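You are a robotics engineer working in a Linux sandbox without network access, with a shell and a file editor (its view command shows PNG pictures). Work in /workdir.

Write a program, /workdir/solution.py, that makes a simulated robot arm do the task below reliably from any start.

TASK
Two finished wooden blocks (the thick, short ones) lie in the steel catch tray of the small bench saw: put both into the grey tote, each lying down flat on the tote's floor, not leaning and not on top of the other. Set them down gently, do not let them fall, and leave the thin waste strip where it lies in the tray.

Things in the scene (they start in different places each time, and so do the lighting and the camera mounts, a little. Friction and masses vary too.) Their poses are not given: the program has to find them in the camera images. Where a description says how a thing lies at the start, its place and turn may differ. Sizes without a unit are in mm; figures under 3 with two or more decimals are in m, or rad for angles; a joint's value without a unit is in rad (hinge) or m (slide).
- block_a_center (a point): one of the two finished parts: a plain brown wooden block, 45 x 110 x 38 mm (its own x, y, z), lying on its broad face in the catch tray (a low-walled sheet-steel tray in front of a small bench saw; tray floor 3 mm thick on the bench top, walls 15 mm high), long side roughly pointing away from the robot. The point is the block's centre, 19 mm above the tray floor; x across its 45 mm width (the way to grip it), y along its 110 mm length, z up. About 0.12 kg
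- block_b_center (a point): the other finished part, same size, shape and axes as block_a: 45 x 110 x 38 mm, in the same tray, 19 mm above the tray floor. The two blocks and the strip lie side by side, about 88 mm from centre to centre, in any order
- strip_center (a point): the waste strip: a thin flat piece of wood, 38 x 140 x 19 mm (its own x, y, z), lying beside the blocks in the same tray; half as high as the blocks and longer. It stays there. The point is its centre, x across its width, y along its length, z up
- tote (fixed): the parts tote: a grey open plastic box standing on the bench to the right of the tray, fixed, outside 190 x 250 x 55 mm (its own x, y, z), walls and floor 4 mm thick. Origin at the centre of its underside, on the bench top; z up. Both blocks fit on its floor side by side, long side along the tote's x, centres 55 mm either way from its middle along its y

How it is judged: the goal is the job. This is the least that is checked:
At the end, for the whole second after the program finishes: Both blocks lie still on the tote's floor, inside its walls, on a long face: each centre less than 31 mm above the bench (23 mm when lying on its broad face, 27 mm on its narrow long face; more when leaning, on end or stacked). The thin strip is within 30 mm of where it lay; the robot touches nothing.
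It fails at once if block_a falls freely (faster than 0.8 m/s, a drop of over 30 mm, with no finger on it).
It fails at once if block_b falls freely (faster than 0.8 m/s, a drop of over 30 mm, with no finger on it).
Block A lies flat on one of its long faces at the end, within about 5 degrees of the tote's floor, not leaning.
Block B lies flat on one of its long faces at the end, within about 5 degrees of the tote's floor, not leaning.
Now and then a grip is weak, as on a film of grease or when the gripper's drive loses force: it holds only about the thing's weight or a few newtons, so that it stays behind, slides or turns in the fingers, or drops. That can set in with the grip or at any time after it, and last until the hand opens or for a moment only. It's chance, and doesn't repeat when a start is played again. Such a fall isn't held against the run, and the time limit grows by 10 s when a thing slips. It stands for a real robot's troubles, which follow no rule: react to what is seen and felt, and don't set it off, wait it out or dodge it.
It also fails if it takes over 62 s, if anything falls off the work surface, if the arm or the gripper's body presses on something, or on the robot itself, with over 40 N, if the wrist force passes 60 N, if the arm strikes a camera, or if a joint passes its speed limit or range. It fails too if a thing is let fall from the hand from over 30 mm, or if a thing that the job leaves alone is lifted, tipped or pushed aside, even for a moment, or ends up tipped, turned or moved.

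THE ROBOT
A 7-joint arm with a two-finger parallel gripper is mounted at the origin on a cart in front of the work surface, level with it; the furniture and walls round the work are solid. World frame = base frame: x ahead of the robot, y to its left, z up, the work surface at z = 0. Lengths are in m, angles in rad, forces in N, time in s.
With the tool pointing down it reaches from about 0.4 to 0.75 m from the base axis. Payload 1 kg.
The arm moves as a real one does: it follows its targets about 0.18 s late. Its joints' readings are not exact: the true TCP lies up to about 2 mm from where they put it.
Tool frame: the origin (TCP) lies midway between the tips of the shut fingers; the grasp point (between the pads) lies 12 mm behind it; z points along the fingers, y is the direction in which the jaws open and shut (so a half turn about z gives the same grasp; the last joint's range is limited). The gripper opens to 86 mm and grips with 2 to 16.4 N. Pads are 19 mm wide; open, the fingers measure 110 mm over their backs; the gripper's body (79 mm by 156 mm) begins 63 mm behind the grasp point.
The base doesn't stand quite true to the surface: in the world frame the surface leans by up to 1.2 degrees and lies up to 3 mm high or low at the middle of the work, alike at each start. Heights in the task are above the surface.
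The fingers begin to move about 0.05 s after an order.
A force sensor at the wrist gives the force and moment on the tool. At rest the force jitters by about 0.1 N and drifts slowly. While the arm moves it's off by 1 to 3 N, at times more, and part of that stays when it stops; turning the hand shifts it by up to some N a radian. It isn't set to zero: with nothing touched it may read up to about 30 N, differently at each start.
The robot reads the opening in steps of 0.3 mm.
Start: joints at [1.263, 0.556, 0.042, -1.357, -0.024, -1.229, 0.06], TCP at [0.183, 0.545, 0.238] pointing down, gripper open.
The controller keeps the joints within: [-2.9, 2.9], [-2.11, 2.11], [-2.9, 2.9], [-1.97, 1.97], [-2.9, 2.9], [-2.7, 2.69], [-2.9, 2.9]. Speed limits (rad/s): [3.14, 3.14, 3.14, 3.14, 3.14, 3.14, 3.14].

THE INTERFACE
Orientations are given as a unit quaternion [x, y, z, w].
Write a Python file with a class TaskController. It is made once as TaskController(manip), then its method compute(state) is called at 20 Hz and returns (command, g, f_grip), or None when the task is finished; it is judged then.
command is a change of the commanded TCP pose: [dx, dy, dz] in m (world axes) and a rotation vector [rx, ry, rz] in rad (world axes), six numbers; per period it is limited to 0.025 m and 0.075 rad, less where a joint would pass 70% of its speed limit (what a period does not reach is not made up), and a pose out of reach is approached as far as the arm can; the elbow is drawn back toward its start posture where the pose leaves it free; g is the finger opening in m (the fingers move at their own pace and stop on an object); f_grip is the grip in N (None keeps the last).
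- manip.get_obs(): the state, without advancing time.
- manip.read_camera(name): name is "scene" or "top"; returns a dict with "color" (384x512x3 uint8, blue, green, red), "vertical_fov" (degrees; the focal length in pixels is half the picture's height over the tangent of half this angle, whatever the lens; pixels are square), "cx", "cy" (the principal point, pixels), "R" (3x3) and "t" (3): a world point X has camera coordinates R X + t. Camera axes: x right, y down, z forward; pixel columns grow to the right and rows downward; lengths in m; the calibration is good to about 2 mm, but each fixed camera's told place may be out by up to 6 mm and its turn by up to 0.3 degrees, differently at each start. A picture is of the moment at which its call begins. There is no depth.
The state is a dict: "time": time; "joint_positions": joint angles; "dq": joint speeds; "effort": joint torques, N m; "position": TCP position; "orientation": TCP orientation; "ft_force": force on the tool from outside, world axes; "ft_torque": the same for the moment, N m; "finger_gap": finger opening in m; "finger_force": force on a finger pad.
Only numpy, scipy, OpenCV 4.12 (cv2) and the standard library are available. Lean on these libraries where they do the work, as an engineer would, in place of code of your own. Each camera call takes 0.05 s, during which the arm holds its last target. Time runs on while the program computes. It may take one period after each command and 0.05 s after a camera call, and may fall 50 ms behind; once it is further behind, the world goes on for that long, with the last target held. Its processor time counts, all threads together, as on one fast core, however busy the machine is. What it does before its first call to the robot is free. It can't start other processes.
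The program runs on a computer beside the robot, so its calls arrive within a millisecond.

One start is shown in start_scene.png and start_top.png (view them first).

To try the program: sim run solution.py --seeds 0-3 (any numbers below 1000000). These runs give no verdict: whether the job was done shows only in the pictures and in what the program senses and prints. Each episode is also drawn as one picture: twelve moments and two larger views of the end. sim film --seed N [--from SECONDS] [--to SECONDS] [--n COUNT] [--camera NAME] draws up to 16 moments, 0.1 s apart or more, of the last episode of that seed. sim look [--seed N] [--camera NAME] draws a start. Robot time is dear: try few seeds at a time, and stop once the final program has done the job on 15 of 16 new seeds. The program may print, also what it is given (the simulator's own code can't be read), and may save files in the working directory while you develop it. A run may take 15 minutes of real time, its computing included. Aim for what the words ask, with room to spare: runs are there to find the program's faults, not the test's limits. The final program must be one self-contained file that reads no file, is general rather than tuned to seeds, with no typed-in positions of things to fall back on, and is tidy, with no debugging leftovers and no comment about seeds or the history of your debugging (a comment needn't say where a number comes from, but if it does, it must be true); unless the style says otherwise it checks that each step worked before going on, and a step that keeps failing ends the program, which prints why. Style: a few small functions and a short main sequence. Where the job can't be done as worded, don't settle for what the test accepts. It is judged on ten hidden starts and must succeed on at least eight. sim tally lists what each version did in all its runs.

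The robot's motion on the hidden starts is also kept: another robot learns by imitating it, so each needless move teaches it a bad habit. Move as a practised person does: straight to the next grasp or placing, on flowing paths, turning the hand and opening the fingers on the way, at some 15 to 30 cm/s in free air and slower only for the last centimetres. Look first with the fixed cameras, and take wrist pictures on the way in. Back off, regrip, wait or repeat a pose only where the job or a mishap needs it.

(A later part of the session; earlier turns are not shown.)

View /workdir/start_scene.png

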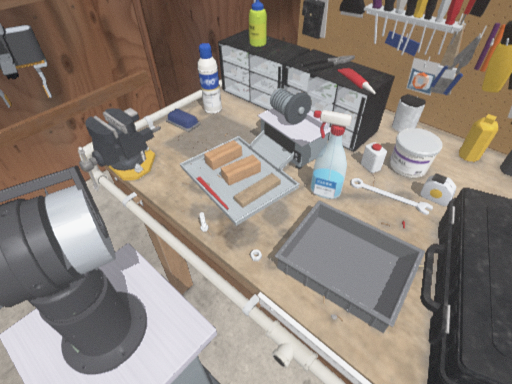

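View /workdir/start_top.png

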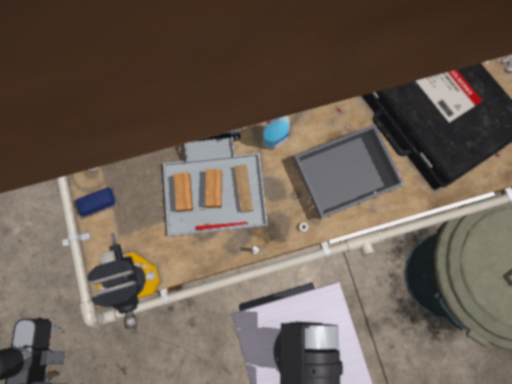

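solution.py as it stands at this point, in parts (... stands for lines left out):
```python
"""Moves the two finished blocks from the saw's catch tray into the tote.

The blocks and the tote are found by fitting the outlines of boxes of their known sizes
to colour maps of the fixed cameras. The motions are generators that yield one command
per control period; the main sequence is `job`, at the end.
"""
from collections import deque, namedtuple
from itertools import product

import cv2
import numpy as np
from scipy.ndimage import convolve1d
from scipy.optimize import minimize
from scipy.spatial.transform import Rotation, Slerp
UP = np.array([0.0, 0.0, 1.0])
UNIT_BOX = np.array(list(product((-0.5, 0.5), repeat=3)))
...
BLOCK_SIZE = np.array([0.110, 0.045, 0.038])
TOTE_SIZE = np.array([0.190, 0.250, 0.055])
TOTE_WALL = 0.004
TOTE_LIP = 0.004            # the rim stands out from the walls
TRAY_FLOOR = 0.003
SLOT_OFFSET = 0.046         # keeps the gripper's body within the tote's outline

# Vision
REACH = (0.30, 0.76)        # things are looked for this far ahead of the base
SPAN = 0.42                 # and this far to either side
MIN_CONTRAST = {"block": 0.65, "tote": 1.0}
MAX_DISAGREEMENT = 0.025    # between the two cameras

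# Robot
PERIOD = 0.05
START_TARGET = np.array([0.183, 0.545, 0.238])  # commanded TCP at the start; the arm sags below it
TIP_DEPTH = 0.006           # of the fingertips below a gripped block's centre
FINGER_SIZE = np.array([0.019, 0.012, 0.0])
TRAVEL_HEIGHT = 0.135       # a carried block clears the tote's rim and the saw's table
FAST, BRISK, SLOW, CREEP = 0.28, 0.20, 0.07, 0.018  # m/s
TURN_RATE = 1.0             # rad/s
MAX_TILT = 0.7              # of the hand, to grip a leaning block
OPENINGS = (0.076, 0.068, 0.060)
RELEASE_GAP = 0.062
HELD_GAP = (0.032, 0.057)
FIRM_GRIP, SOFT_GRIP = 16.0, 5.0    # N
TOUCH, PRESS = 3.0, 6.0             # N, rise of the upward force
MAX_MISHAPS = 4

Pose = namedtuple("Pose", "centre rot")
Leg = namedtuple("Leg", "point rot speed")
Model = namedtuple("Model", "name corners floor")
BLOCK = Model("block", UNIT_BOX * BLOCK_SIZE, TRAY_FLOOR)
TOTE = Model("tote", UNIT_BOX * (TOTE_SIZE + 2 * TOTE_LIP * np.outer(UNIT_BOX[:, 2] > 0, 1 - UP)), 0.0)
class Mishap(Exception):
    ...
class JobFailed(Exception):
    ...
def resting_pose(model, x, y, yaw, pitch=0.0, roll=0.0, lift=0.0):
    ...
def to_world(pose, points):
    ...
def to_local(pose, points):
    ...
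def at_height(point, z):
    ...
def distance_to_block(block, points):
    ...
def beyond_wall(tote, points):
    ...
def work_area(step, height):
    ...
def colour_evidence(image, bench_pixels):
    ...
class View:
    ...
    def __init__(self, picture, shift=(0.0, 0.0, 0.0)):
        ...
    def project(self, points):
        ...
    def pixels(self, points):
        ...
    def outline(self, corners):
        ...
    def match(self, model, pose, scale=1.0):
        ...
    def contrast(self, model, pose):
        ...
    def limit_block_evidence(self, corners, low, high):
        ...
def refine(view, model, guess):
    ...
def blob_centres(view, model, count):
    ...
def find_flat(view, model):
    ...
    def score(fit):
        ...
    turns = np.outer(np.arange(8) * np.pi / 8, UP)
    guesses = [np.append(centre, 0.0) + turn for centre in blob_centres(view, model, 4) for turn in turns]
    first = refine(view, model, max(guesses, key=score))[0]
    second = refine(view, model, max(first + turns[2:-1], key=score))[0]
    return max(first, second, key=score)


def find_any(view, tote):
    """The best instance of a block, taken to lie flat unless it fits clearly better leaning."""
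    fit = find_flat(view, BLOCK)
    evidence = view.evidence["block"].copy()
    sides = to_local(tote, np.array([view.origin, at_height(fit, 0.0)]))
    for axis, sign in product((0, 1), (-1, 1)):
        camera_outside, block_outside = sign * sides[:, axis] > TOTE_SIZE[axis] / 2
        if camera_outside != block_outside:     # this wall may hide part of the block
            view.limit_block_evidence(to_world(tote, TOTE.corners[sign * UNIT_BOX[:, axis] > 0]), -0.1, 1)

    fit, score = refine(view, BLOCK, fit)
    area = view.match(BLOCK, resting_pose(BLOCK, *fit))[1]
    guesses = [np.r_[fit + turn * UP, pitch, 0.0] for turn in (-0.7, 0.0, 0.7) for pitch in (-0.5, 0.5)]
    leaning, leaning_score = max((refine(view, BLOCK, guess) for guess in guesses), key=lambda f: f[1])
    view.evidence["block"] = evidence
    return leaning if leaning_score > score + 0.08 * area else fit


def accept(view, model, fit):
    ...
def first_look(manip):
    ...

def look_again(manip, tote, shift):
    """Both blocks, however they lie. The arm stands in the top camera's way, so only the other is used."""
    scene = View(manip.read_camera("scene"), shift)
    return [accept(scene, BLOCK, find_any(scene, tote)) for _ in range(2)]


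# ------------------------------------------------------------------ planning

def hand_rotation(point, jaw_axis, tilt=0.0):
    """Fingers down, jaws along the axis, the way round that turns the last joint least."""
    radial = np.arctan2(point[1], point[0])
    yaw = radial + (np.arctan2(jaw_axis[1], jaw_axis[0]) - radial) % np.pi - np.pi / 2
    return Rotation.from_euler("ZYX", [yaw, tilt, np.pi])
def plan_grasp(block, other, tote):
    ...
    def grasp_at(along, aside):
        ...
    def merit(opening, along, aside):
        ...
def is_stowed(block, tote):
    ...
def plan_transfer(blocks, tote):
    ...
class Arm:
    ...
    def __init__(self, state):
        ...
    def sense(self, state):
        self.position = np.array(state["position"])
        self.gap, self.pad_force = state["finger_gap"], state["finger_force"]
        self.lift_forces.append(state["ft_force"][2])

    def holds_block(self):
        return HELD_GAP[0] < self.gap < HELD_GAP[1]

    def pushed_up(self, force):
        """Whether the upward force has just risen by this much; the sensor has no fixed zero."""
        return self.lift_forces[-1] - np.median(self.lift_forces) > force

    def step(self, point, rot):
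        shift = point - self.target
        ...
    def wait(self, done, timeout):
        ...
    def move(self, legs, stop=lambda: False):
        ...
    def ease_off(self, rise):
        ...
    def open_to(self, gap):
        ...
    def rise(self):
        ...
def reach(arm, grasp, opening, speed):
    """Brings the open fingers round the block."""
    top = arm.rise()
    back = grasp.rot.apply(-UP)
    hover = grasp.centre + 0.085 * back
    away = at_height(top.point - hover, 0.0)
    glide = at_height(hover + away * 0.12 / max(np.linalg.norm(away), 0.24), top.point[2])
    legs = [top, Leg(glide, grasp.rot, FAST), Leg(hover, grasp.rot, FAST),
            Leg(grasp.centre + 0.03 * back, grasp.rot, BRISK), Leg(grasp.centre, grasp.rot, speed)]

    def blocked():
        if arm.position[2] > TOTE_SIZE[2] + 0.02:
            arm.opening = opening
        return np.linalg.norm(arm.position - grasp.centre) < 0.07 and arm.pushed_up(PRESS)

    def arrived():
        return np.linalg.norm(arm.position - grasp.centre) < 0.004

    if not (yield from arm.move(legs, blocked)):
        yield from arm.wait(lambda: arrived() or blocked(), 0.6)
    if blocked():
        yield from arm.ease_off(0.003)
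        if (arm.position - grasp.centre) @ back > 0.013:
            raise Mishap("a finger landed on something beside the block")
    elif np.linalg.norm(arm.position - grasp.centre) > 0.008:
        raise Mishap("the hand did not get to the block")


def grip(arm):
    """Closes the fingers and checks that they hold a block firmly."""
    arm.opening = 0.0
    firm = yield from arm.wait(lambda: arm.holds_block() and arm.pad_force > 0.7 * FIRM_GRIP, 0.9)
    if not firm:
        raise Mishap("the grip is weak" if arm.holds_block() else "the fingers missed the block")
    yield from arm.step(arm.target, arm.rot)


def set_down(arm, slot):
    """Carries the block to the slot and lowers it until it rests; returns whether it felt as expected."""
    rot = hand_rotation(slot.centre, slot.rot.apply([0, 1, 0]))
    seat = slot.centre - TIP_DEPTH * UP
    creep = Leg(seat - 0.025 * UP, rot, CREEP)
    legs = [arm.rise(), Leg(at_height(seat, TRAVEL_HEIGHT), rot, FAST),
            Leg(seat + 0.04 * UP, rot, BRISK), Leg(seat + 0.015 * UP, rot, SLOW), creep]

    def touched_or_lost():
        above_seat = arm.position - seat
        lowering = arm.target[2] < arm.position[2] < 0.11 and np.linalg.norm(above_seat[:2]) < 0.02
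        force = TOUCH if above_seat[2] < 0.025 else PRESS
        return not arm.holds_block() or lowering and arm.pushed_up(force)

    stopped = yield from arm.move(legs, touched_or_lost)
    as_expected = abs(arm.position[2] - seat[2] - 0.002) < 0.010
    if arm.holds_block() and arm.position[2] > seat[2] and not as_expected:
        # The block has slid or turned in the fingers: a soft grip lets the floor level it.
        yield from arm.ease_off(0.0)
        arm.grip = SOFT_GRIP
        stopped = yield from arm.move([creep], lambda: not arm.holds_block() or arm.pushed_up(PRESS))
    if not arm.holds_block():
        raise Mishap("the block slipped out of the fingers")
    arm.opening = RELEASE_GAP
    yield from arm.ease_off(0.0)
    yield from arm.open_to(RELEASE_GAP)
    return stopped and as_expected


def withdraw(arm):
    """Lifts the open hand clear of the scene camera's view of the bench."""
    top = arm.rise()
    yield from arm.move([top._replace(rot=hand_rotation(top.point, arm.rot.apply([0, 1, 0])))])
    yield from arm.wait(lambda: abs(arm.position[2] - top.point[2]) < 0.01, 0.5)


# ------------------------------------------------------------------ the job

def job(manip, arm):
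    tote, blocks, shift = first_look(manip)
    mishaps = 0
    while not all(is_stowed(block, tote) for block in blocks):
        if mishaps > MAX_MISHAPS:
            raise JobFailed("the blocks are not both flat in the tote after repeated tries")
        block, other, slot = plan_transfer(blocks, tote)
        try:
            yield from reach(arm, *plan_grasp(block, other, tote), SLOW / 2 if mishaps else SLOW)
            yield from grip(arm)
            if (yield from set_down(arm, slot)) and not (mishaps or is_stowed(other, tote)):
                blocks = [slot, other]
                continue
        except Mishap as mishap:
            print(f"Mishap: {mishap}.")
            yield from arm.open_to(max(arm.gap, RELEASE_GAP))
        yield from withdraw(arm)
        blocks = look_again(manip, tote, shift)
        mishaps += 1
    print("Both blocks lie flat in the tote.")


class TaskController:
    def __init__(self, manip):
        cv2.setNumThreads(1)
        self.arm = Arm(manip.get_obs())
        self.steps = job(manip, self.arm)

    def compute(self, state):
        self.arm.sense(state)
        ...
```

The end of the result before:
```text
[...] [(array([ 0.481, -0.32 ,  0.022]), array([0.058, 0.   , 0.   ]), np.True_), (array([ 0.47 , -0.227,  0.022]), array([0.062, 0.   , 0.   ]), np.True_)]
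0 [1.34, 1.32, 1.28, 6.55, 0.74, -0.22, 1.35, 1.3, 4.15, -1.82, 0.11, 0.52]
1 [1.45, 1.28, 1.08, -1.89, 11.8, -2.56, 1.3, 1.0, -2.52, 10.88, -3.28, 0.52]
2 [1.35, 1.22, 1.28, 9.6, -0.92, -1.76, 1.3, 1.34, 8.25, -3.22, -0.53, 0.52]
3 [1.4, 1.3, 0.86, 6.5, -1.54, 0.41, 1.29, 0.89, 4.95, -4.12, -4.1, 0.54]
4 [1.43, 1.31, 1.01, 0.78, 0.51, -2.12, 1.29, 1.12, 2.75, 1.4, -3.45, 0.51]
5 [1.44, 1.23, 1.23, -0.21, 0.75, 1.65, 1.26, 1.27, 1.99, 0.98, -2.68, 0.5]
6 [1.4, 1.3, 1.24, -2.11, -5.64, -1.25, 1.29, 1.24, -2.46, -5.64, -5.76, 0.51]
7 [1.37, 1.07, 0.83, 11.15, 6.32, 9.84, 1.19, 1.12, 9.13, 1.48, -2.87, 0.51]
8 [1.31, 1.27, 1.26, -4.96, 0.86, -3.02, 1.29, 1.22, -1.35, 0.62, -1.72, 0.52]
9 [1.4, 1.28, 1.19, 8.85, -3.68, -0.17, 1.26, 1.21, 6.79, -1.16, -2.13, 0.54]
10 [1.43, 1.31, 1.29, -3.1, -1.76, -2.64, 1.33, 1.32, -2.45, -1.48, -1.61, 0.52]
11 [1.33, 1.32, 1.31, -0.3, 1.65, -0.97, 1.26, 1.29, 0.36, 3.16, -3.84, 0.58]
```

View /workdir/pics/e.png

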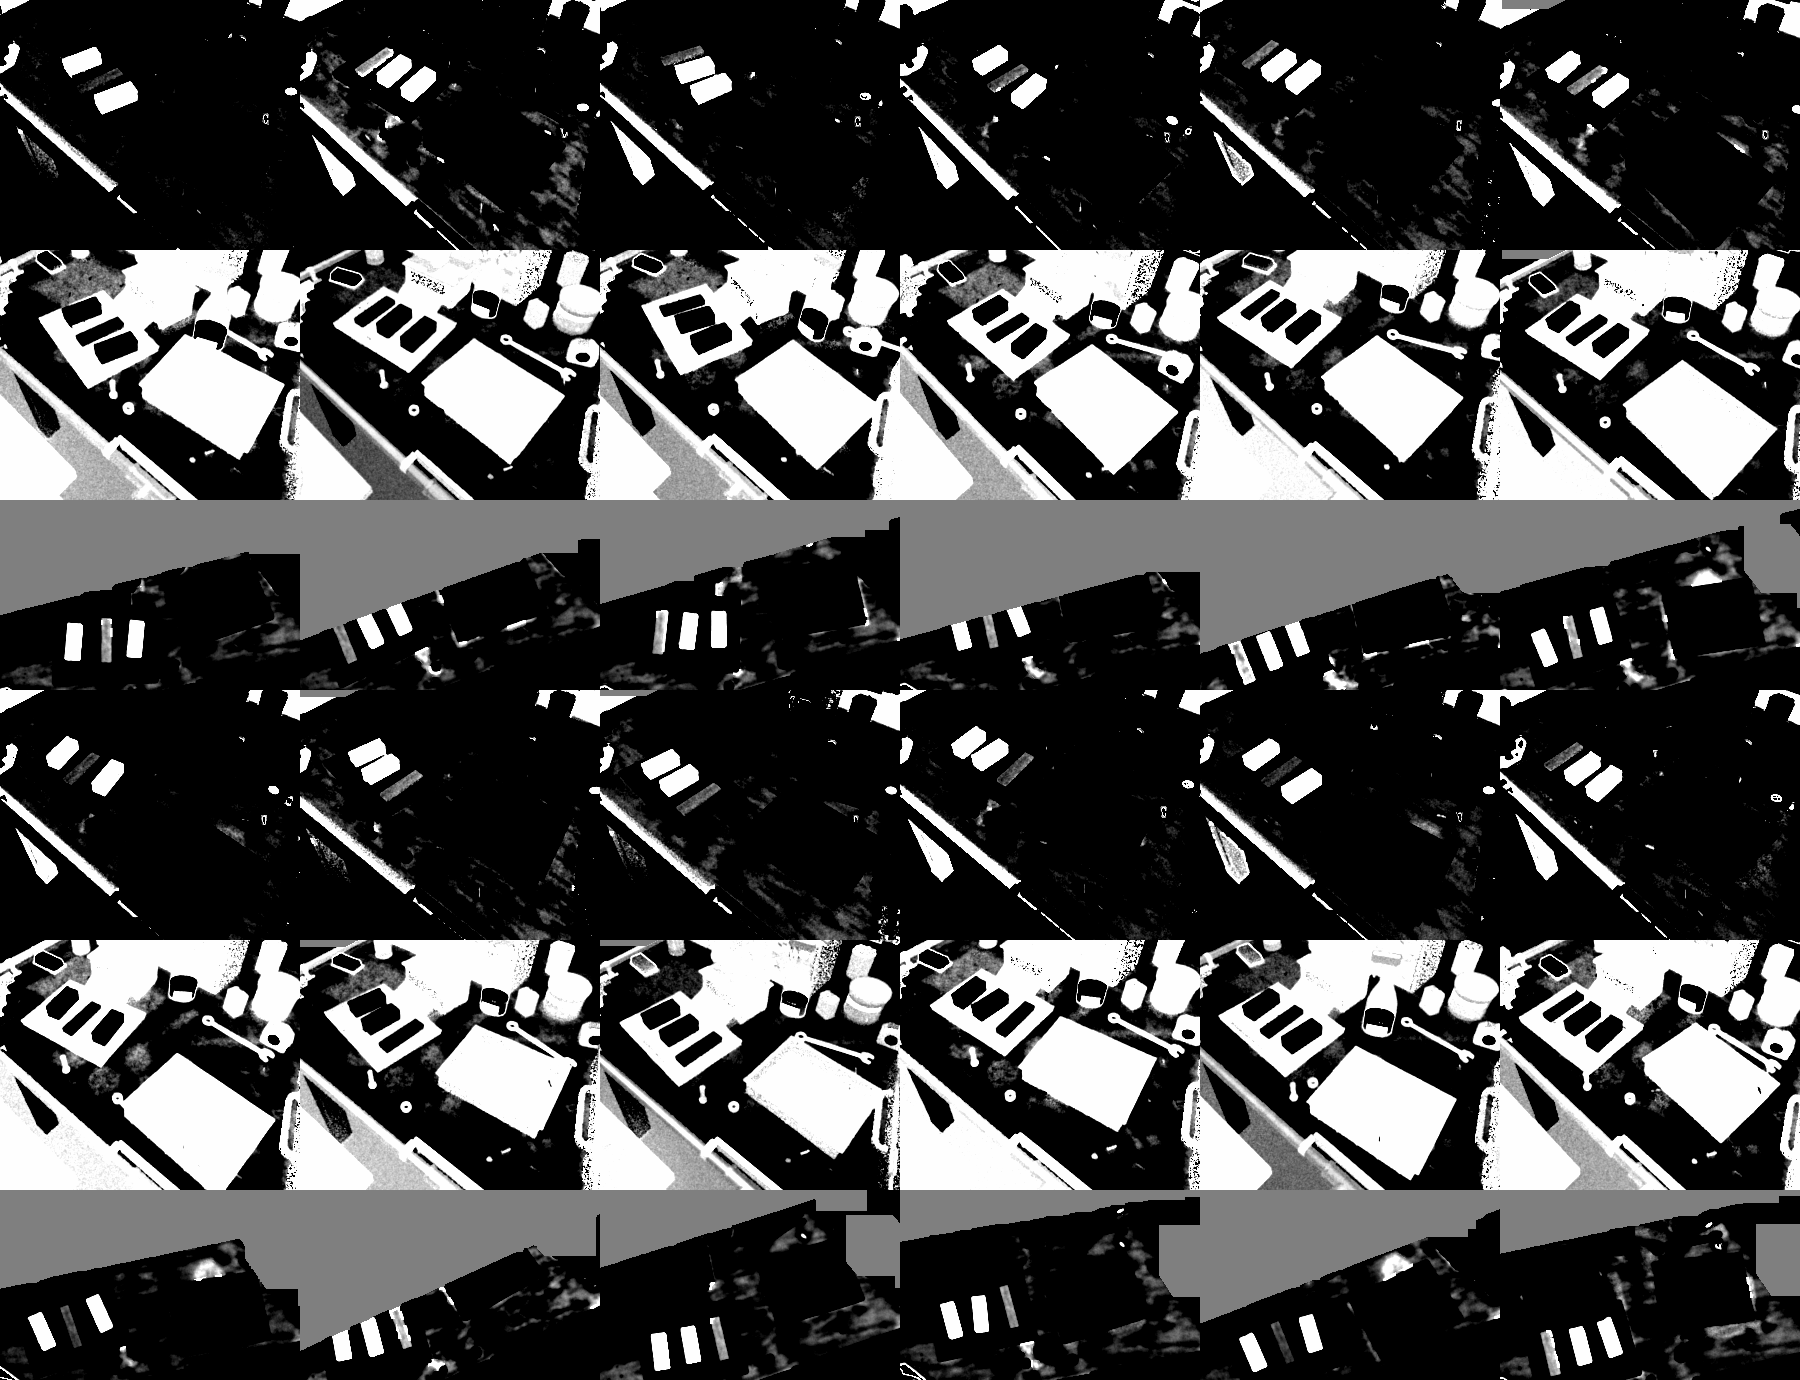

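```bash
cd /workdir; python3 - <<'E'
s=open('solution.py').read()
a=s.index("def find_any("); b=s.index("# ------------------------------------------------------------------ planning")
s=s[:a]+'''def allow_leaning(view, tote, fit):
    """Refits a block that may have fallen; it is taken to lie flat unless it fits clearly better leaning."""
    sides = to_local(tote, np.array([view.origin, at_height(fit, 0.0)]))
    for axis, sign in product((0, 1), (-1, 1)):
        camera_outside, block_outside = sign * sides[:, axis] > TOTE_SIZE[axis] / 2
        if camera_outside != block_outside:     # this wall may hide part of the block
            view.limit_block_evidence(to_world(tote, TOTE.corners[sign * UNIT_BOX[:, axis] > 0]), -0.1, 1)
    fit, score = refine(view, BLOCK, fit)
    area = view.match(BLOCK, resting_pose(BLOCK, *fit))[1]
    guesses = [np.r_[fit + turn * UP, pitch, 0.0] for turn in (-0.7, 0.0, 0.7) for pitch in (-0.5, 0.5)]
    leaning, leaning_score = max((refine(view, BLOCK, guess) for guess in guesses), key=lambda f: f[1])
    return leaning if leaning_score > score + 0.08 * area else fit


def confirm(view, model, fit):
    """Returns the fit if the view bears it out."""
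    if view.contrast(model, resting_pose(model, *fit)) < MIN_CONTRAST[model.name]:
        raise JobFailed(f"a {model.name} cannot be found in the scene picture")
    return fit


def find_blocks(view, refit=lambda fit: fit):
    """Both blocks. Their outlines may touch, so each is fitted with the other blanked out."""
    evidence = view.evidence["block"]
    fits = [find_flat(view, BLOCK)]
    for _ in range(2):
        view.evidence["block"] = evidence.copy()
        view.limit_block_evidence(to_world(resting_pose(BLOCK, *fits[-1]), BLOCK.corners), -0.1, -0.1)
        fits.append(confirm(view, BLOCK, refit(find_flat(view, BLOCK))))
    return fits[1:]


def first_look(manip):
    """The tote, the blocks, and the scene camera's correction: half way to the top camera's reading."""
    scene, top = (View(manip.read_camera(name)) for name in ("scene", "top"))
    tote = confirm(scene, TOTE, find_flat(scene, TOTE))
    blocks, offsets = find_blocks(scene), []
    for block in blocks:
        from_top = refine(top, BLOCK, block)[0]
        in_sight = top.contrast(BLOCK, resting_pose(BLOCK, *from_top)) > MIN_CONTRAST["block"]
        if in_sight and np.linalg.norm((from_top - block)[:2]) < MAX_DISAGREEMENT:
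            offsets.append(at_height(from_top - block, 0.0))
            block[2] = (block[2] + from_top[2]) / 2
    shift = np.mean(offsets, axis=0) / 2 if offsets else np.zeros(3)
    return resting_pose(TOTE, *(tote + shift)), [resting_pose(BLOCK, *(b + shift)) for b in blocks], shift


def look_again(manip, tote, shift):
    """Both blocks, however they lie. The arm stands in the top camera's way, so only the other is used."""
    scene = View(manip.read_camera("scene"), shift)
    return [resting_pose(BLOCK, *fit) for fit in find_blocks(scene, partial(allow_leaning, scene, tote))]


'''+s[b:]
s=s.replace("from itertools import","from functools import partial\nfrom itertools import").replace('"block": 0.65','"block": 0.7')
s=s.replace('''        if arm.position[2] > TOTE_SIZE[2] + 0.02:
            arm.opening = opening
''','').replace("    top = arm.rise()\n    back","    arm.opening = opening\n    top = arm.rise()\n    back")
s=s.replace('''    def pushed_up(''','''    def is_empty(self):
        return self.gap < HELD_GAP[0] / 2

    def pushed_up(''')
s=s.replace("return not arm.holds_block() or lowering","return arm.is_empty() or lowering").replace("if arm.holds_block() and arm.position[2] > seat[2]","if not arm.is_empty() and arm.position[2] > seat[2]").replace("lambda: not arm.holds_block() or","lambda: arm.is_empty() or").replace('''    if not arm.holds_block():
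        raise Mishap("the block slipped''','''    if arm.is_empty():
        raise Mishap("the block slipped''')
a=s.index("def grip(arm)"); b=s.index("def set_down(")
s=s[:a]+'''def grip(arm):
    """Closes the fingers and checks that they hold a block firmly; a weak grip is taken anew."""
    for _ in range(2):
        arm.opening = 0.0
        if (yield from arm.wait(lambda: arm.holds_block() and arm.pad_force > 0.7 * FIRM_GRIP, 0.9)):
            return
        if not arm.holds_block():
            raise Mishap("the fingers missed the block")
        print("Mishap: the grip is weak.")
        yield from arm.open_to(RELEASE_GAP)
    raise Mishap("the grip stays weak")


'''+s[b:]
a=s.index("def job("); b=s.index("class TaskController")
s=s[:a]+'''def job(manip, arm):
    tote, blocks, shift = first_look(manip)
    approach_speed = SLOW
    for _ in range(MAX_TRANSFERS):
        block, other, slot = plan_transfer(blocks, tote)
        try:
            yield from reach(arm, *plan_grasp(block, other, tote), approach_speed)
            yield from grip(arm)
            felt_right = yield from set_down(arm, slot)
            if felt_right and not is_stowed(other, tote):
                blocks = [slot, other]
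                continue
        except Mishap as mishap:
            print(f"Mishap: {mishap}.")
            approach_speed = SLOW / 2
            yield from arm.open_to(max(arm.gap, RELEASE_GAP))
        yield from withdraw(arm)
        blocks = look_again(manip, tote, shift)
        if all(is_stowed(block, tote) for block in blocks):
            print("Both blocks lie flat in the tote.")
            return
    raise JobFailed(f"the blocks are not both flat in the tote after {MAX_TRANSFERS} tries")


'''+s[b:]
s=s.replace("MAX_MISHAPS = 4","MAX_TRANSFERS = 6")
open('solution.py','w').write(s)
E
OMP_NUM_THREADS=1 python3 synth.py | cut -c1-150 | grep -A5 -E "^(7|2|8|\[)"
cat > wrap.py <<'E'

import pickle as _pk
_TC=TaskController; _L=[]; _P=[]; _tag=['']
def _w(name):
    f=globals()[name]
    def g(*a):
        _tag[0]=name; t=_L[-1][1]['time'] if _L else 0
        if name=='reach': print('%.2f reach'%t,a[1].centre.round(4),a[1].rot.as_euler('ZYX').round(2),a[2])
        r=yield from f(*a)
        st=_L[-1][1]
        print('%.2f %s done'%(st['time'],name),r,st['position'].round(4),'gap %.1f'%(st['finger_gap']*1e3)); return r
    globals()[name]=g
for _n in('reach','grip','set_down'): _w(_n)
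_la=look_again
def look_again(m,tote,sh):
    r=_la(m,tote,sh); print('  look',[(to_local(tote,b.centre).round(3).tolist(),b.rot.as_euler('ZYX').round(2).tolist()) for b in r]); return r
class _M:
    def __init__(s,m): s.m=m; s.get_obs=m.get_obs
    def read_camera(s,n): p=s.m.read_camera(n); _P.append((n,p)); return p
class TaskController(_TC):
    def __init__(s,m): super().__init__(_M(m))
    def compute(s,st):
        _L.append((_tag[0],st,s.arm.target.copy(),s.arm.rot.as_quat(),s.arm.grip))
        c=super().compute(st)
        if c is None:
            k='%d'%(abs(_P[0][1]['t'][0])*1e6); print('log',k); _pk.dump((_L,_P),open(f'/workdir/data/r{k}.pkl','wb'))
        return c
E
cat solution.py wrap.py > dev.py; sim run dev.py --seeds 10-11
```

```text
2 [ 0.005 -0.002  0.   ] [0.461 0.024 0.022] [0.479 0.111 0.022] [ 0.46  -0.317  0.023] [ 0.     0.    -0.006] 0.076 [-0.289  0.     3.142]
       inflat [0. 0. 0.]   0 True | other [2. 2. 0.]   3  0.5s
       narrow [ 3.  1. -4.]   4 True | other [0. 0. 0.]   0  0.5s
       bywall [1. 1. 0.]   2 False | other [2. 2. 0.]   3  0.5s
          rim [-1. -1.  2.]   4 False | other [2. 2. 0.]   3  0.7s
     traywall [ 7.  5. -9.]  11 False | other [2. 2. 0.]   3  0.5s
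--
7 [0.005 0.002 0.   ] [0.471 0.142 0.022] [0.496 0.221 0.022] [ 0.516 -0.284  0.023] [ 0.     0.    -0.006] 0.068 [-0.116  0.     3.142]
       inflat [1. 0. 0.]   1 True | other [-12. -11.  20.]  15  0.9s
       narrow [ 3.  1. -4.]   3 True | other [-12. -11.  20.]  15  0.9s
       bywall [0. 0. 0.]   0 False | other [-12. -11.  20.]  15  0.6s
          rim [-3. -2.  4.]   2 False | other [-12. -11.  20.]  15  0.7s
     traywall [ 6.  7. -9.]  14 False | other [-12. -11.  20.]  15  0.8s
8 [-0.002  0.     0.   ] [0.433 0.113 0.022] [0.44  0.202 0.022] [ 0.495 -0.322  0.023] [ 0.     0.    -0.006] 0.076 [-0.131  0.     3.142]
       inflat [1. 0. 0.]   0 True | other [4. 2. 0.]   1  0.9s
       narrow [ 5.  2. -4.]   4 True | other [4. 2. 0.]   1  1.0s
       bywall [1. 1. 0.]   1 False | other [4. 2. 0.]   1  0.9s
          rim [-5. -2.  7.]   1 False | other [4. 2. 0.]   1  0.9s
     traywall [ 5.  7. -9.]  12 False | other [4. 2. 0.]   1  0.8s
--
[(array([ 0.48 , -0.321,  0.022]), array([-3.077,  0.   ,  0.   ]), np.True_), (array([0.475, 0.168, 0.022]), array([-0.274,  0.   ,  0.   ]), np.Fals
[(array([ 0.469, -0.227,  0.022]), array([-3.079,  0.   ,  0.   ]), np.True_), (array([ 0.481, -0.32 ,  0.022]), array([-3.082,  0.   ,  0.   ]), np.T
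seed 10: ran (16.97 s, 0.23 s of it while the program computed)
  peaks (forces smoothed over 0.04 s; joint_speed as a share of its limit): {'wrist_N': 9.56, 'joint_speed': 0.24}
  printed:
    0.00 reach [0.4376 0.0405 0.016 ] [-0.08  0.    3.14] 0.076
    3.45 reach done None [0.4384 0.0403 0.0194] gap 76.1
    3.75 grip done None [0.4384 0.0403 0.0169] gap 44.9
    7.20 set_down done True [ 0.4053 -0.2911  0.0209] gap 55.9
    7.20 reach [0.4478 0.2163 0.016 ] [0.07 0.   3.14] 0.076
    10.55 reach done None [0.4484 0.2162 0.0191] gap 76.1
    10.85 grip done None [0.4484 0.2165 0.0169] gap 44.9
    14.55 set_down done True [ 0.3955 -0.1999  0.0221] gap 55.9
      look [([0.001, 0.048, -0.006], [-3.04, 0.0, 0.0]), ([0.002, -0.045, -0.006], [-3.03, 0.0, 0.0])]
    Both blocks lie flat in the tote.
    log 325268
seed 11: ran (16.58 s, 0.43 s of it while the program computed)
  peaks (forces smoothed over 0.04 s; joint_speed as a share of its limit): {'wrist_N': 5.24, 'joint_speed': 0.21}
  printed:
    0.00 reach [0.4302 0.0624 0.016 ] [0.12 0.   3.14] 0.068
    3.46 reach done None [0.431  0.0622 0.0187] gap 67.9
    3.71 grip done None [0.4309 0.0625 0.0169] gap 44.9
    7.21 set_down done True [ 0.497  -0.273   0.0203] gap 55.9
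    7.21 reach [0.4254 0.1458 0.016 ] [0.07 0.   3.14] 0.076
    10.26 reach done None [0.4263 0.1454 0.0193] gap 76.1
    10.56 grip done None [0.4262 0.1461 0.0169] gap 44.9
    14.01 set_down done True [ 0.5065 -0.1815  0.0211] gap 55.9
      look [([0.003, -0.047, -0.006], [3.05, 0.0, 0.0]), ([0.004, 0.045, -0.006], [-0.09, 0.0, 0.0])]
    Both blocks lie flat in the tote.
    log 311068
seed 10 drawn, picture: /workdir/pics/film_15_10.png
seed 11 drawn, picture: /workdir/pics/film_15_11.png
2 run
```

View /workdir/pics/film_15_10.png

```bash
cd /workdir; cat > dump.py <<'E'
import pickle,numpy as np,sys
from scipy.spatial.transform import Rotation as R
np.set_printoptions(precision=1,suppress=True,linewidth=200)
log,pics=pickle.load(open(f'data/r{sys.argv[1]}.pkl','rb')); a,b,k=map(float,sys.argv[2:5])
f0=log[0][1]['ft_force']
for i,(tag,st,p,q,g) in enumerate(log):
    if a<=st['time']<=b and i%k==0:
        v=np.linalg.norm(st['position']-log[max(i-1,0)][1]['position'])/.05
        print('%.2f'%st['time'],tag,p*1e3,st['position']*1e3,'v%.2f'%v,st['ft_force']-f0,'%.1f %.1f/%d'%(st['finger_gap']*1e3,st['finger_force'],g),'j4 %.2f'%st['joint_positions'][3])
E
python3 dump.py 325268 2 17 2
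```

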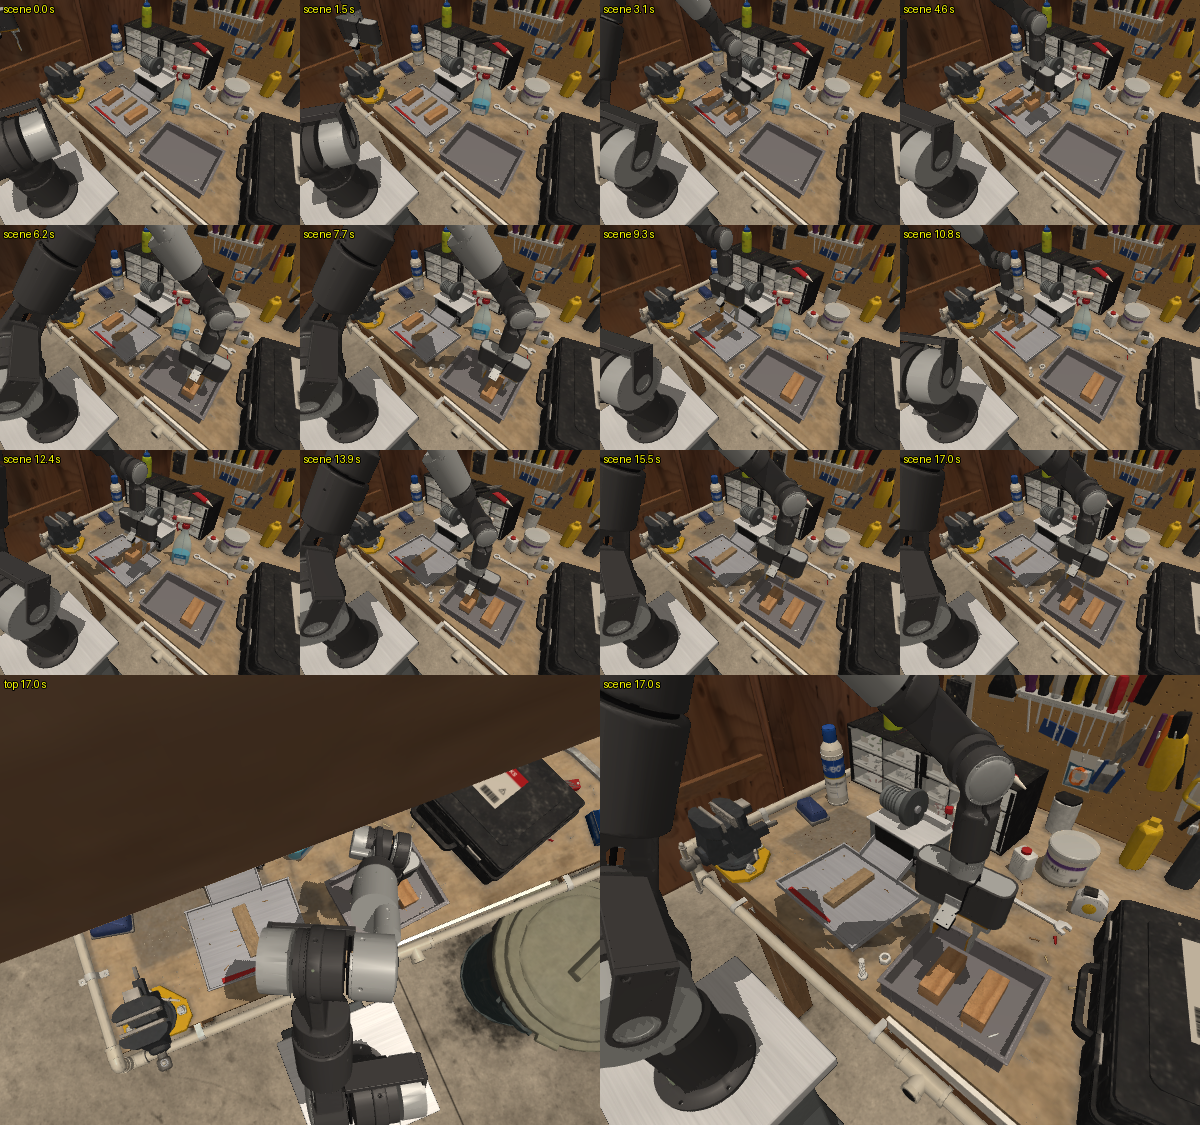

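```text
2.00 reach [392.5 129.8 213.8] [376.2 165.9 238.3] v0.26 [ 0.   0.6 -0.3] 76.1 0.0/16 j4 -1.77
2.10 reach [401.  113.  193.7] [387.1 145.6 228.2] v0.25 [0.6 0.5 0.3] 76.1 0.0/16 j4 -1.78
2.20 reach [409.3  96.5 172.6] [396.5 127.  211.9] v0.27 [ 0.9 -0.5  0.1] 76.1 0.0/16 j4 -1.80
2.30 reach [417.6  80.1 151.5] [405.6 106.9 193.1] v0.29 [ 0.6 -1.3 -0.2] 76.1 0.0/16 j4 -1.81
2.40 reach [425.8  63.9 130.5] [414.1  90.9 172.5] v0.27 [ 0.5  0.9 -0.3] 76.1 0.0/16 j4 -1.83
2.50 reach [432.6  50.5 109.6] [422.8  74.3 151.6] v0.28 [1.3 0.5 0.9] 76.1 0.0/16 j4 -1.84
2.60 reach [436.4  42.9  89.1] [430.6  59.1 130.7] v0.26 [ 1.  -0.2  0.1] 76.1 0.0/16 j4 -1.85
2.70 reach [437.5  40.7  69.5] [436.4  47.6 110. ] v0.24 [ 0.8 -0.1 -0.1] 76.1 0.0/16 j4 -1.86
2.80 reach [437.6  40.5  52.9] [439.6  41.6  89.8] v0.21 [ 0.6  0.9 -0.6] 76.1 0.0/16 j4 -1.87
2.90 reach [437.6  40.5  41.2] [440.6  39.6  71.3] v0.18 [ 0.9  0.2 -0.7] 76.1 0.0/16 j4 -1.88
3.00 reach [437.6  40.5  33.1] [440.8  39.1  56.4] v0.14 [ 0.6  0.9 -0.8] 76.1 0.0/16 j4 -1.89
3.10 reach [437.6  40.5  26.2] [440.9  39.3  44.9] v0.11 [ 0.2 -0.1  0. ] 76.1 0.0/16 j4 -1.89
3.20 reach [437.6  40.5  20.4] [439.9  40.1  34.9] v0.10 [ 0.2 -0.1 -0.1] 76.1 0.0/16 j4 -1.90
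3.30 reach [437.6  40.5  17. ] [439.2  40.3  26.9] v0.08 [-0.4  0.6 -0.4] 76.1 0.0/16 j4 -1.90
3.40 reach [437.6  40.5  16.1] [438.6  40.3  21.2] v0.05 [ 0.6  0.5 -0.3] 76.1 0.0/16 j4 -1.90
3.50 grip [437.6  40.5  16. ] [438.3  40.3  18.3] v0.02 [ 0.2  0.3 -0.1] 76.1 0.0/16 j4 -1.91
3.60 grip [437.6  40.5  16. ] [438.3  40.4  17.2] v0.01 [ 0.4  0.5 -0.2] 64.8 0.0/16 j4 -1.91
3.70 grip [437.6  40.5  16. ] [438.4  40.3  16.9] v0.00 [ 0.5 -0.   0.3] 47.4 0.0/16 j4 -1.91
3.80 set_down [437.6  40.5  16.3] [438.4  40.3  16.9] v0.00 [0.6 0.  1.2] 44.9 16.0/16 j4 -1.91
3.90 set_down [437.6  40.5  20.6] [438.4  40.3  16.9] v0.00 [0.6 0.3 0.8] 44.9 16.0/16 j4 -1.91
4.00 set_down [437.6  40.5  34.6] [437.9  40.4  16.9] v0.01 [ 1.5  0.6 -0.2] 44.9 16.0/16 j4 -1.91
4.10 set_down [437.6  40.5  58.3] [431.5  41.6  21.6] v0.11 [-0.1  1.6 -3.4] 44.9 16.0/16 j4 -1.91
4.20 set_down [437.5  40.4  85.9] [431.8  40.9  39.6] v0.20 [ 0.4  0.9 -1.6] 44.9 16.0/16 j4 -1.90
4.30 set_down [437.3  37.5 111. ] [432.7  41.1  63.7] v0.25 [-0.6  1.1 -0.4] 44.9 16.0/16 j4 -1.88
4.40 set_down [436.2  26.2 127.6] [433.6  40.5  89.1] v0.25 [ 0.2  0.9 -0.5] 44.9 16.0/16 j4 -1.86
4.50 set_down [434.    4.8 134.1] [433.7  34.8 110.5] v0.21 [-0.8 -0.  -0.4] 44.9 16.0/16 j4 -1.85
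4.60 set_down [431.4 -22.2 135. ] [432.4  22.5 123.5] v0.19 [ 1.2  0.3 -0.7] 44.9 16.0/16 j4 -1.84
4.70 set_down [428.7 -50.  135. ] [430.9  -0.6 129.4] v0.25 [-0.5 -0.3 -1.5] 44.9 16.0/16 j4 -1.84
4.80 set_down [425.9 -77.9 135. ] [430.3 -27.4 132.1] v0.28 [ 0.6  0.5 -0.5] 44.9 16.0/16 j4 -1.84
4.90 set_down [ 423.2 -105.8  135. ] [427.2 -57.1 133.1] v0.30 [-0.5  1.3 -0.7] 44.9 16.0/16 j4 -1.84
5.00 set_down [ 420.4 -133.6  135. ] [421.7 -85.4 132.7] v0.28 [-0.6  0.  -0.8] 44.9 16.0/16 j4 -1.84
5.10 set_down [ 417.7 -161.5  135. ] [ 418.9 -112.4  133.9] v0.28 [ 0.1 -0.3 -2.2] 44.9 16.0/16 j4 -1.84
5.20 set_down [ 414.9 -189.4  135. ] [ 417.2 -140.3  135.8] v0.28 [-0.7  1.1 -1.1] 44.9 16.0/16 j4 -1.82
5.30 set_down [ 412.2 -217.2  135. ] [ 414.4 -167.6  135.7] v0.27 [ 0.8 -0.7 -0.7] 44.9 16.0/16 j4 -1.80
5.40 set_down [ 409.5 -244.9  134.9] [ 411.8 -195.3  135.7] v0.28 [ 1.5  0.2 -1.7] 44.9 16.0/16 j4 -1.78
5.50 set_down [ 407.1 -269.4  132.4] [ 409.2 -222.9  135.6] v0.28 [ 1.1  0.7 -1.6] 44.9 16.0/16 j4 -1.75
5.60 set_down [ 405.5 -285.   123.6] [ 406.7 -249.5  134.4] v0.26 [ 0.1  0.5 -0.4] 44.9 16.0/16 j4 -1.73
5.70 set_down [ 405.  -290.6  107.7] [ 403.9 -270.6  129.5] v0.20 [ 0.4 -0.5 -0.3] 44.9 16.0/16 j4 -1.71
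5.80 set_down [ 404.9 -291.2   88.2] [ 402.2 -282.7  118.1] v0.16 [-0.3 -0.6 -1.3] 44.9 16.0/16 j4 -1.70
5.90 set_down [ 404.9 -291.2   70.1] [ 405.5 -289.5  103. ] v0.18 [ 0.8  0.3 -0.7] 44.9 16.0/16 j4 -1.70
6.00 set_down [ 404.9 -291.2   56.3] [ 405.4 -291.2   85.2] v0.18 [-0.6  1.1 -0.7] 44.9 16.0/16 j4 -1.71
6.10 set_down [ 404.9 -291.2   47.1] [ 404.9 -291.2   68.8] v0.15 [-0.9 -0.2 -1.3] 44.9 16.0/16 j4 -1.73
6.20 set_down [ 404.9 -291.2   40.1] [ 405.3 -291.2   56.5] v0.11 [-0.5 -0.4 -1.8] 44.9 16.0/16 j4 -1.73
6.30 set_down [ 404.9 -291.2   34.5] [ 405.5 -291.3   47.2] v0.09 [-0.  -0.  -1.8] 44.9 16.0/16 j4 -1.74
6.40 set_down [ 404.9 -291.2   30.9] [ 405.6 -291.4   40.1] v0.07 [ 0.1  0.5 -1.3] 44.9 16.0/16 j4 -1.74
6.50 set_down [ 404.9 -291.2   28.6] [ 405.5 -291.4   34.8] v0.05 [ 0.1  0.2 -0.9] 44.9 16.0/16 j4 -1.75
6.60 set_down [ 404.9 -291.2   26.8] [ 405.6 -291.3   31.3] v0.03 [ 0.2  0.2 -0.8] 44.9 16.0/16 j4 -1.75
6.70 set_down [ 404.9 -291.2   25. ] [ 405.8 -291.1   29. ] v0.02 [ 0.4  0.1 -0.8] 44.9 16.0/16 j4 -1.75
6.80 set_down [ 404.9 -291.2   23.2] [ 405.9 -290.9   27. ] v0.02 [ 0.3  0.2 -1.1] 44.9 16.0/16 j4 -1.75
6.90 set_down [ 404.9 -291.2   21.4] [ 405.7 -291.1   25.1] v0.02 [-0.1  0.3 -0.9] 44.9 16.0/16 j4 -1.75
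7.00 set_down [ 404.9 -291.2   19.6] [ 405.6 -291.2   23.2] v0.02 [ 0.3  0.5 -1. ] 44.9 16.0/16 j4 -1.76
7.10 set_down [ 404.9 -291.2   22.9] [ 405.8 -291.5   22.8] v0.00 [-1.   2.7  8.9] 44.9 16.0/16 j4 -1.76
7.20 set_down [ 404.9 -291.2   22.9] [ 405.3 -291.1   20.9] v0.03 [-0.2  0.7 -1.1] 55.9 0.0/16 j4 -1.76
7.30 reach [ 404.9 -291.2   24.4] [ 406.  -292.1   21.6] v0.02 [ 0.8 -0.5  0.2] 65.3 0.0/16 j4 -1.76
7.40 reach [ 404.9 -291.2   33. ] [ 404.  -290.7   21.2] v0.01 [-0.2  0.9  0.1] 74.4 0.0/16 j4 -1.76
7.50 reach [ 404.9 -291.2   52.4] [ 402.3 -289.3   24.9] v0.07 [-0.4  0.8 -0.4] 75.8 0.0/16 j4 -1.76
7.60 reach [ 404.9 -291.2   78.9] [ 401.6 -288.    37.8] v0.15 [ 0.   0.4 -0.3] 76.1 0.0/16 j4 -1.76
7.70 reach [ 405.  -289.8  105.4] [ 402.5 -287.8   59. ] v0.23 [ 0.6 -0.1 -0. ] 76.1 0.0/16 j4 -1.75
7.80 reach [ 405.8 -281.2  124.7] [ 403.1 -288.3   84.6] v0.26 [0.4 0.3 0.4] 76.1 0.0/16 j4 -1.73
7.90 reach [ 407.4 -262.   133.5] [ 403.7 -285.   107.8] v0.22 [-0.1 -0.9 -0.2] 76.1 0.0/16 j4 -1.72
8.00 reach [ 409.6 -235.6  135. ] [ 406.6 -273.9  124.1] v0.20 [-0.6 -1.6  0.2] 76.1 0.0/16 j4 -1.72
8.10 reach [ 412.  -207.7  135. ] [ 410.6 -253.3  132.3] v0.25 [0.  0.6 1.1] 76.1 0.0/16 j4 -1.74
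8.20 reach [ 414.3 -179.8  135. ] [ 411.5 -226.   134.2] v0.27 [-1.1  1.4  0.5] 76.1 0.0/16 j4 -1.77
8.30 reach [ 416.7 -151.9  135. ] [ 414.1 -198.9  135.1] v0.27 [0.1 0.4 1.1] 76.1 0.0/16 j4 -1.80
8.40 reach [ 419. -124.  135.] [ 416.3 -171.3  135.4] v0.28 [-0.6  0.7  0.3] 76.1 0.0/16 j4 -1.83
8.50 reach [421.4 -96.1 135. ] [ 418.6 -143.9  135.6] v0.28 [ 1.1 -0.6 -0.5] 76.1 0.0/16 j4 -1.85
8.60 reach [423.7 -68.2 135. ] [ 421.  -116.1  135.7] v0.28 [-0.4  0.2  1.1] 76.1 0.0/16 j4 -1.86
8.70 reach [426.1 -40.3 135. ] [423.3 -88.2 135.8] v0.28 [-0.5  0.3  0.3] 76.1 0.0/16 j4 -1.88
8.80 reach [428.5 -12.4 135. ] [425.8 -60.3 135.8] v0.28 [-0.3 -0.7 -1.4] 76.1 0.0/16 j4 -1.88
8.90 reach [430.8  15.5 135. ] [428.1 -32.5 135.8] v0.28 [-1.4  0.7 -0.6] 76.1 0.0/16 j4 -1.88
9.00 reach [433.2  43.4 135. ] [429.3  -5.1 135.8] v0.27 [-0.4  1.2 -0.1] 76.1 0.0/16 j4 -1.88
9.10 reach [435.5  71.2 134.4] [429.8  21.5 136.5] v0.27 [-0.3  0.1 -0.3] 76.1 0.0/16 j4 -1.88
9.20 reach [437.8  98.8 131.8] [433.3  47.9 138. ] v0.27 [ 0.2  0.4 -0.5] 76.1 0.0/16 j4 -1.87
9.30 reach [440.1 125.9 126.3] [435.7  75.  136.7] v0.28 [ 0.2 -0.3 -0.4] 76.1 0.0/16 j4 -1.85
9.40 reach [442.4 152.8 119.1] [438.4 102.5 133.1] v0.28 [-0.4 -0.3  0.5] 76.1 0.0/16 j4 -1.83
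9.50 reach [444.6 179.1 111.2] [440.2 129.  127.3] v0.27 [-0.3 -1.1  0.2] 76.1 0.0/16 j4 -1.81
9.60 reach [446.4 200.7 101.1] [442.3 155.5 120. ] v0.28 [0.  0.6 0.2] 76.1 0.0/16 j4 -1.79
9.70 reach [447.5 212.7  86.7] [444.8 180.1 111.3] v0.25 [-0.2  0.7  0.1] 76.1 0.0/16 j4 -1.77
9.80 reach [447.7 216.1  68.8] [446.6 198.3  99.5] v0.20 [-0.7 -0.2  0.9] 76.1 0.0/16 j4 -1.75
9.90 reach [447.8 216.3  52.4] [447.5 208.   83.6] v0.18 [ 0.5  1.2 -0.2] 76.1 0.0/16 j4 -1.75
10.00 reach [447.8 216.3  40.8] [450.9 212.8  68.2] v0.16 [-0.1  1.1 -0.8] 76.1 0.0/16 j4 -1.75
10.10 reach [447.8 216.3  32.8] [450.2 215.5  54.2] v0.14 [-0.7  0.1 -0.3] 76.1 0.0/16 j4 -1.76
10.20 reach [447.8 216.3  25.9] [449.4 216.9  42.5] v0.11 [ 0.1  0.6 -0.3] 76.1 0.0/16 j4 -1.76
10.30 reach [447.8 216.3  20.2] [449.1 216.4  33.4] v0.09 [0.1 0.2 0.6] 76.1 0.0/16 j4 -1.77
10.40 reach [447.8 216.3  17. ] [448.7 216.6  26. ] v0.07 [ 0.9  0.5 -0.1] 76.1 0.0/16 j4 -1.77
10.50 reach [447.8 216.3  16.1] [448.4 216.4  20.7] v0.05 [ 0.4 -0.1 -0.6] 76.1 0.0/16 j4 -1.77
10.60 grip [447.8 216.3  16. ] [448.3 216.2  18. ] v0.02 [ 0.2  0.2 -0.4] 76.1 0.0/16 j4 -1.77
10.70 grip [447.8 216.3  16. ] [448.4 216.4  17.2] v0.01 [ 0.1  0.3 -0.2] 64.8 0.0/16 j4 -1.77
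10.80 grip [447.8 216.3  16. ] [448.4 216.4  16.9] v0.00 [ 0.4 -1.   0.7] 47.4 0.1/16 j4 -1.77
10.90 set_down [447.8 216.3  16.3] [448.4 216.5  16.9] v0.00 [0.1 0.1 1.3] 44.9 16.0/16 j4 -1.77
11.00 set_down [447.8 216.3  20.6] [448.4 216.5  16.9] v0.00 [-0.2  0.2  2.2] 44.9 16.0/16 j4 -1.77
11.10 set_down [447.8 216.3  34.6] [448.2 216.5  16.9] v0.00 [1.1 0.6 0.1] 44.9 16.0/16 j4 -1.77
11.20 set_down [447.8 216.3  58.3] [442.7 214.   21.6] v0.11 [-1.1 -0.2 -2.7] 44.9 16.0/16 j4 -1.78
11.30 set_down [447.7 216.2  85.9] [442.5 214.9  39.2] v0.20 [ 0.6 -0.2 -2.1] 44.9 16.0/16 j4 -1.77
11.40 set_down [447.4 213.3 111. ] [442.9 215.4  63.1] v0.25 [ 0.1  0.7 -1.2] 44.9 16.0/16 j4 -1.76
11.50 set_down [446.  202.1 127.6] [444.  214.5  89. ] v0.26 [ 0.2  0.5 -0.7] 44.9 16.0/16 j4 -1.74
11.60 set_down [443.3 180.7 134.1] [443.2 210.1 110.5] v0.21 [0.7 0.9 0.2] 44.9 16.0/16 j4 -1.74
11.70 set_down [439.9 153.8 135. ] [444.6 198.9 125.3] v0.20 [ 0.8  1.6 -0.4] 44.9 16.0/16 j4 -1.74
11.80 set_down [436.4 126.  135. ] [441.8 175.1 131.4] v0.27 [ 0.6  0.9 -0.7] 44.9 16.0/16 j4 -1.77
11.90 set_down [432.8  98.3 135. ] [437.7 148.  133. ] v0.27 [-0.2  0.1 -1.4] 44.9 16.0/16 j4 -1.80
12.00 set_down [429.3  70.5 135. ] [434.9 120.1 133.8] v0.28 [ 0.5 -0.5 -1.5] 44.9 16.0/16 j4 -1.83
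12.10 set_down [425.8  42.7 135. ] [431.7  92.1 134.1] v0.28 [ 0.7  0.1 -1.4] 44.9 16.0/16 j4 -1.86
12.20 set_down [422.3  14.9 135. ] [428.4  64.5 134.2] v0.28 [ 1.4 -0.9 -0.4] 44.9 16.0/16 j4 -1.88
12.30 set_down [418.8 -12.8 135. ] [425.1  36.7 134.4] v0.28 [ 0.1 -0.3 -1.8] 44.9 16.0/16 j4 -1.90
12.40 set_down [415.3 -40.6 135. ] [421.8   9.1 134.4] v0.28 [-0.3  0.1 -0.5] 44.9 16.0/16 j4 -1.91
12.50 set_down [411.8 -68.4 135. ] [418.5 -18.6 134.4] v0.28 [-0.5 -0.1 -0.6] 44.9 16.0/16 j4 -1.92
12.60 set_down [408.3 -96.2 135. ] [415.2 -46.3 134.4] v0.28 [-0.   0.8 -1.1] 44.9 16.0/16 j4 -1.92
12.70 set_down [ 404.8 -124.   135. ] [411.2 -73.9 134.6] v0.28 [ 1.1 -0.3 -1.4] 44.9 16.0/16 j4 -1.92
12.80 set_down [ 401.3 -151.6  134.9] [ 405.7 -101.3  134.9] v0.28 [ 1.1  1.  -1.5] 44.9 16.0/16 j4 -1.92
12.90 set_down [ 398.1 -176.4  132.7] [ 403.1 -129.7  136.3] v0.29 [ 1.6  1.  -0.5] 44.9 16.0/16 j4 -1.90
13.00 set_down [ 396.1 -192.7  124.5] [ 399.  -157.5  135.6] v0.28 [ 0.9  0.1 -1.1] 44.9 16.0/16 j4 -1.89
13.10 set_down [ 395.3 -198.9  109. ] [ 394.7 -179.9  131.3] v0.21 [-0.5 -0.8 -0.5] 44.9 16.0/16 j4 -1.88
13.20 set_down [ 395.2 -199.8   89.7] [ 393.5 -192.6  120.6] v0.16 [-1.2  0.2 -0.5] 44.9 16.0/16 j4 -1.88
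13.30 set_down [ 395.2 -199.8   71.3] [ 397.3 -199.3  106. ] v0.17 [ 1.4 -0.9  0. ] 44.9 16.0/16 j4 -1.88
13.40 set_down [ 395.2 -199.8   57.2] [ 396.4 -200.1   87.6] v0.19 [-0.5  0.6 -1.1] 44.9 16.0/16 j4 -1.89
13.50 set_down [ 395.2 -199.8   47.7] [ 396.4 -200.4   71.2] v0.15 [ 0.3  0.5 -0.9] 44.9 16.0/16 j4 -1.90
13.60 set_down [ 395.2 -199.8   40.6] [ 396.4 -200.4   58.7] v0.12 [ 0.4 -0.5 -1. ] 44.9 16.0/16 j4 -1.91
13.70 set_down [ 395.2 -199.8   34.9] [ 396.6 -200.3   48.8] v0.09 [ 0.1  0.6 -1.4] 44.9 16.0/16 j4 -1.91
13.80 set_down [ 395.2 -199.8   31.1] [ 396.3 -200.1   41. ] v0.07 [ 0.2 -0.2 -1.5] 44.9 16.0/16 j4 -1.92
13.90 set_down [ 395.2 -199.8   28.8] [ 396.  -200.    35.4] v0.05 [ 0.5  0.5 -1.4] 44.9 16.0/16 j4 -1.92
14.00 set_down [ 395.2 -199.8   27. ] [ 395.9 -199.9   31.7] v0.03 [ 0.3  0.6 -1.3] 44.9 16.0/16 j4 -1.92
14.10 set_down [ 395.2 -199.8   25.2] [ 395.9 -200.    29.2] v0.02 [ 0.4  0.2 -1.4] 44.9 16.0/16 j4 -1.92
14.20 set_down [ 395.2 -199.8   23.4] [ 395.9 -199.9   27.2] v0.02 [ 0.1  0.2 -1. ] 44.9 16.0/16 j4 -1.92
14.30 set_down [ 395.2 -199.8   21.6] [ 395.8 -199.9   25.3] v0.02 [ 0.1  0.8 -1. ] 44.9 16.0/16 j4 -1.92
14.40 set_down [ 395.2 -199.8   19.8] [ 395.9 -200.    24.1] v0.01 [-0.6  1.6  6.7] 44.9 16.0/16 j4 -1.92
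14.50 set_down [ 395.2 -199.8   24.1] [ 396.5 -200.4   22.6] v0.03 [-0.   0.2 -0.1] 48.8 0.0/16 j4 -1.92
14.60 set_down [ 395.2 -199.8   24.3] [ 396.1 -200.4   23.2] v0.03 [0.3 0.1 0.3] 59.9 0.0/16 j4 -1.92
14.70 set_down [ 395.2 -199.8   28.7] [ 394.2 -198.9   22.3] v0.05 [-0.9  1.1 -0.9] 61.6 0.0/16 j4 -1.93
14.80 set_down [ 395.2 -199.8   42.7] [ 394.4 -198.7   23.4] v0.02 [ 1.1 -0.1 -1.7] 61.9 0.0/16 j4 -1.92
14.90 set_down [ 395.2 -199.8   66.3] [ 391.  -196.2   31.1] v0.11 [ 0.6  1.  -1.9] 61.9 0.0/16 j4 -1.92
15.00 set_down [ 395.2 -199.8   93.7] [ 391.9 -197.2   49.5] v0.20 [ 0.6 -0.  -1.3] 61.9 0.0/16 j4 -1.91
15.10 set_down [ 395.2 -199.8  117.1] [ 392.7 -197.2   73.3] v0.25 [ 1.5  0.3 -0.7] 61.9 0.0/16 j4 -1.90
15.20 set_down [ 395.2 -199.8  130.7] [ 393.7 -197.5   98.1] v0.24 [0.2 1.  0.8] 61.9 0.0/16 j4 -1.88
15.30 set_down [ 395.2 -199.8  134.8] [ 394.1 -197.8  117.4] v0.17 [-0.5  0.4 -0.3] 61.9 0.0/16 j4 -1.86
15.40 set_down [ 395.2 -199.8  135. ] [ 393.9 -197.9  127.9] v0.08 [0.  0.6 0.3] 61.9 0.0/16 j4 -1.85
```

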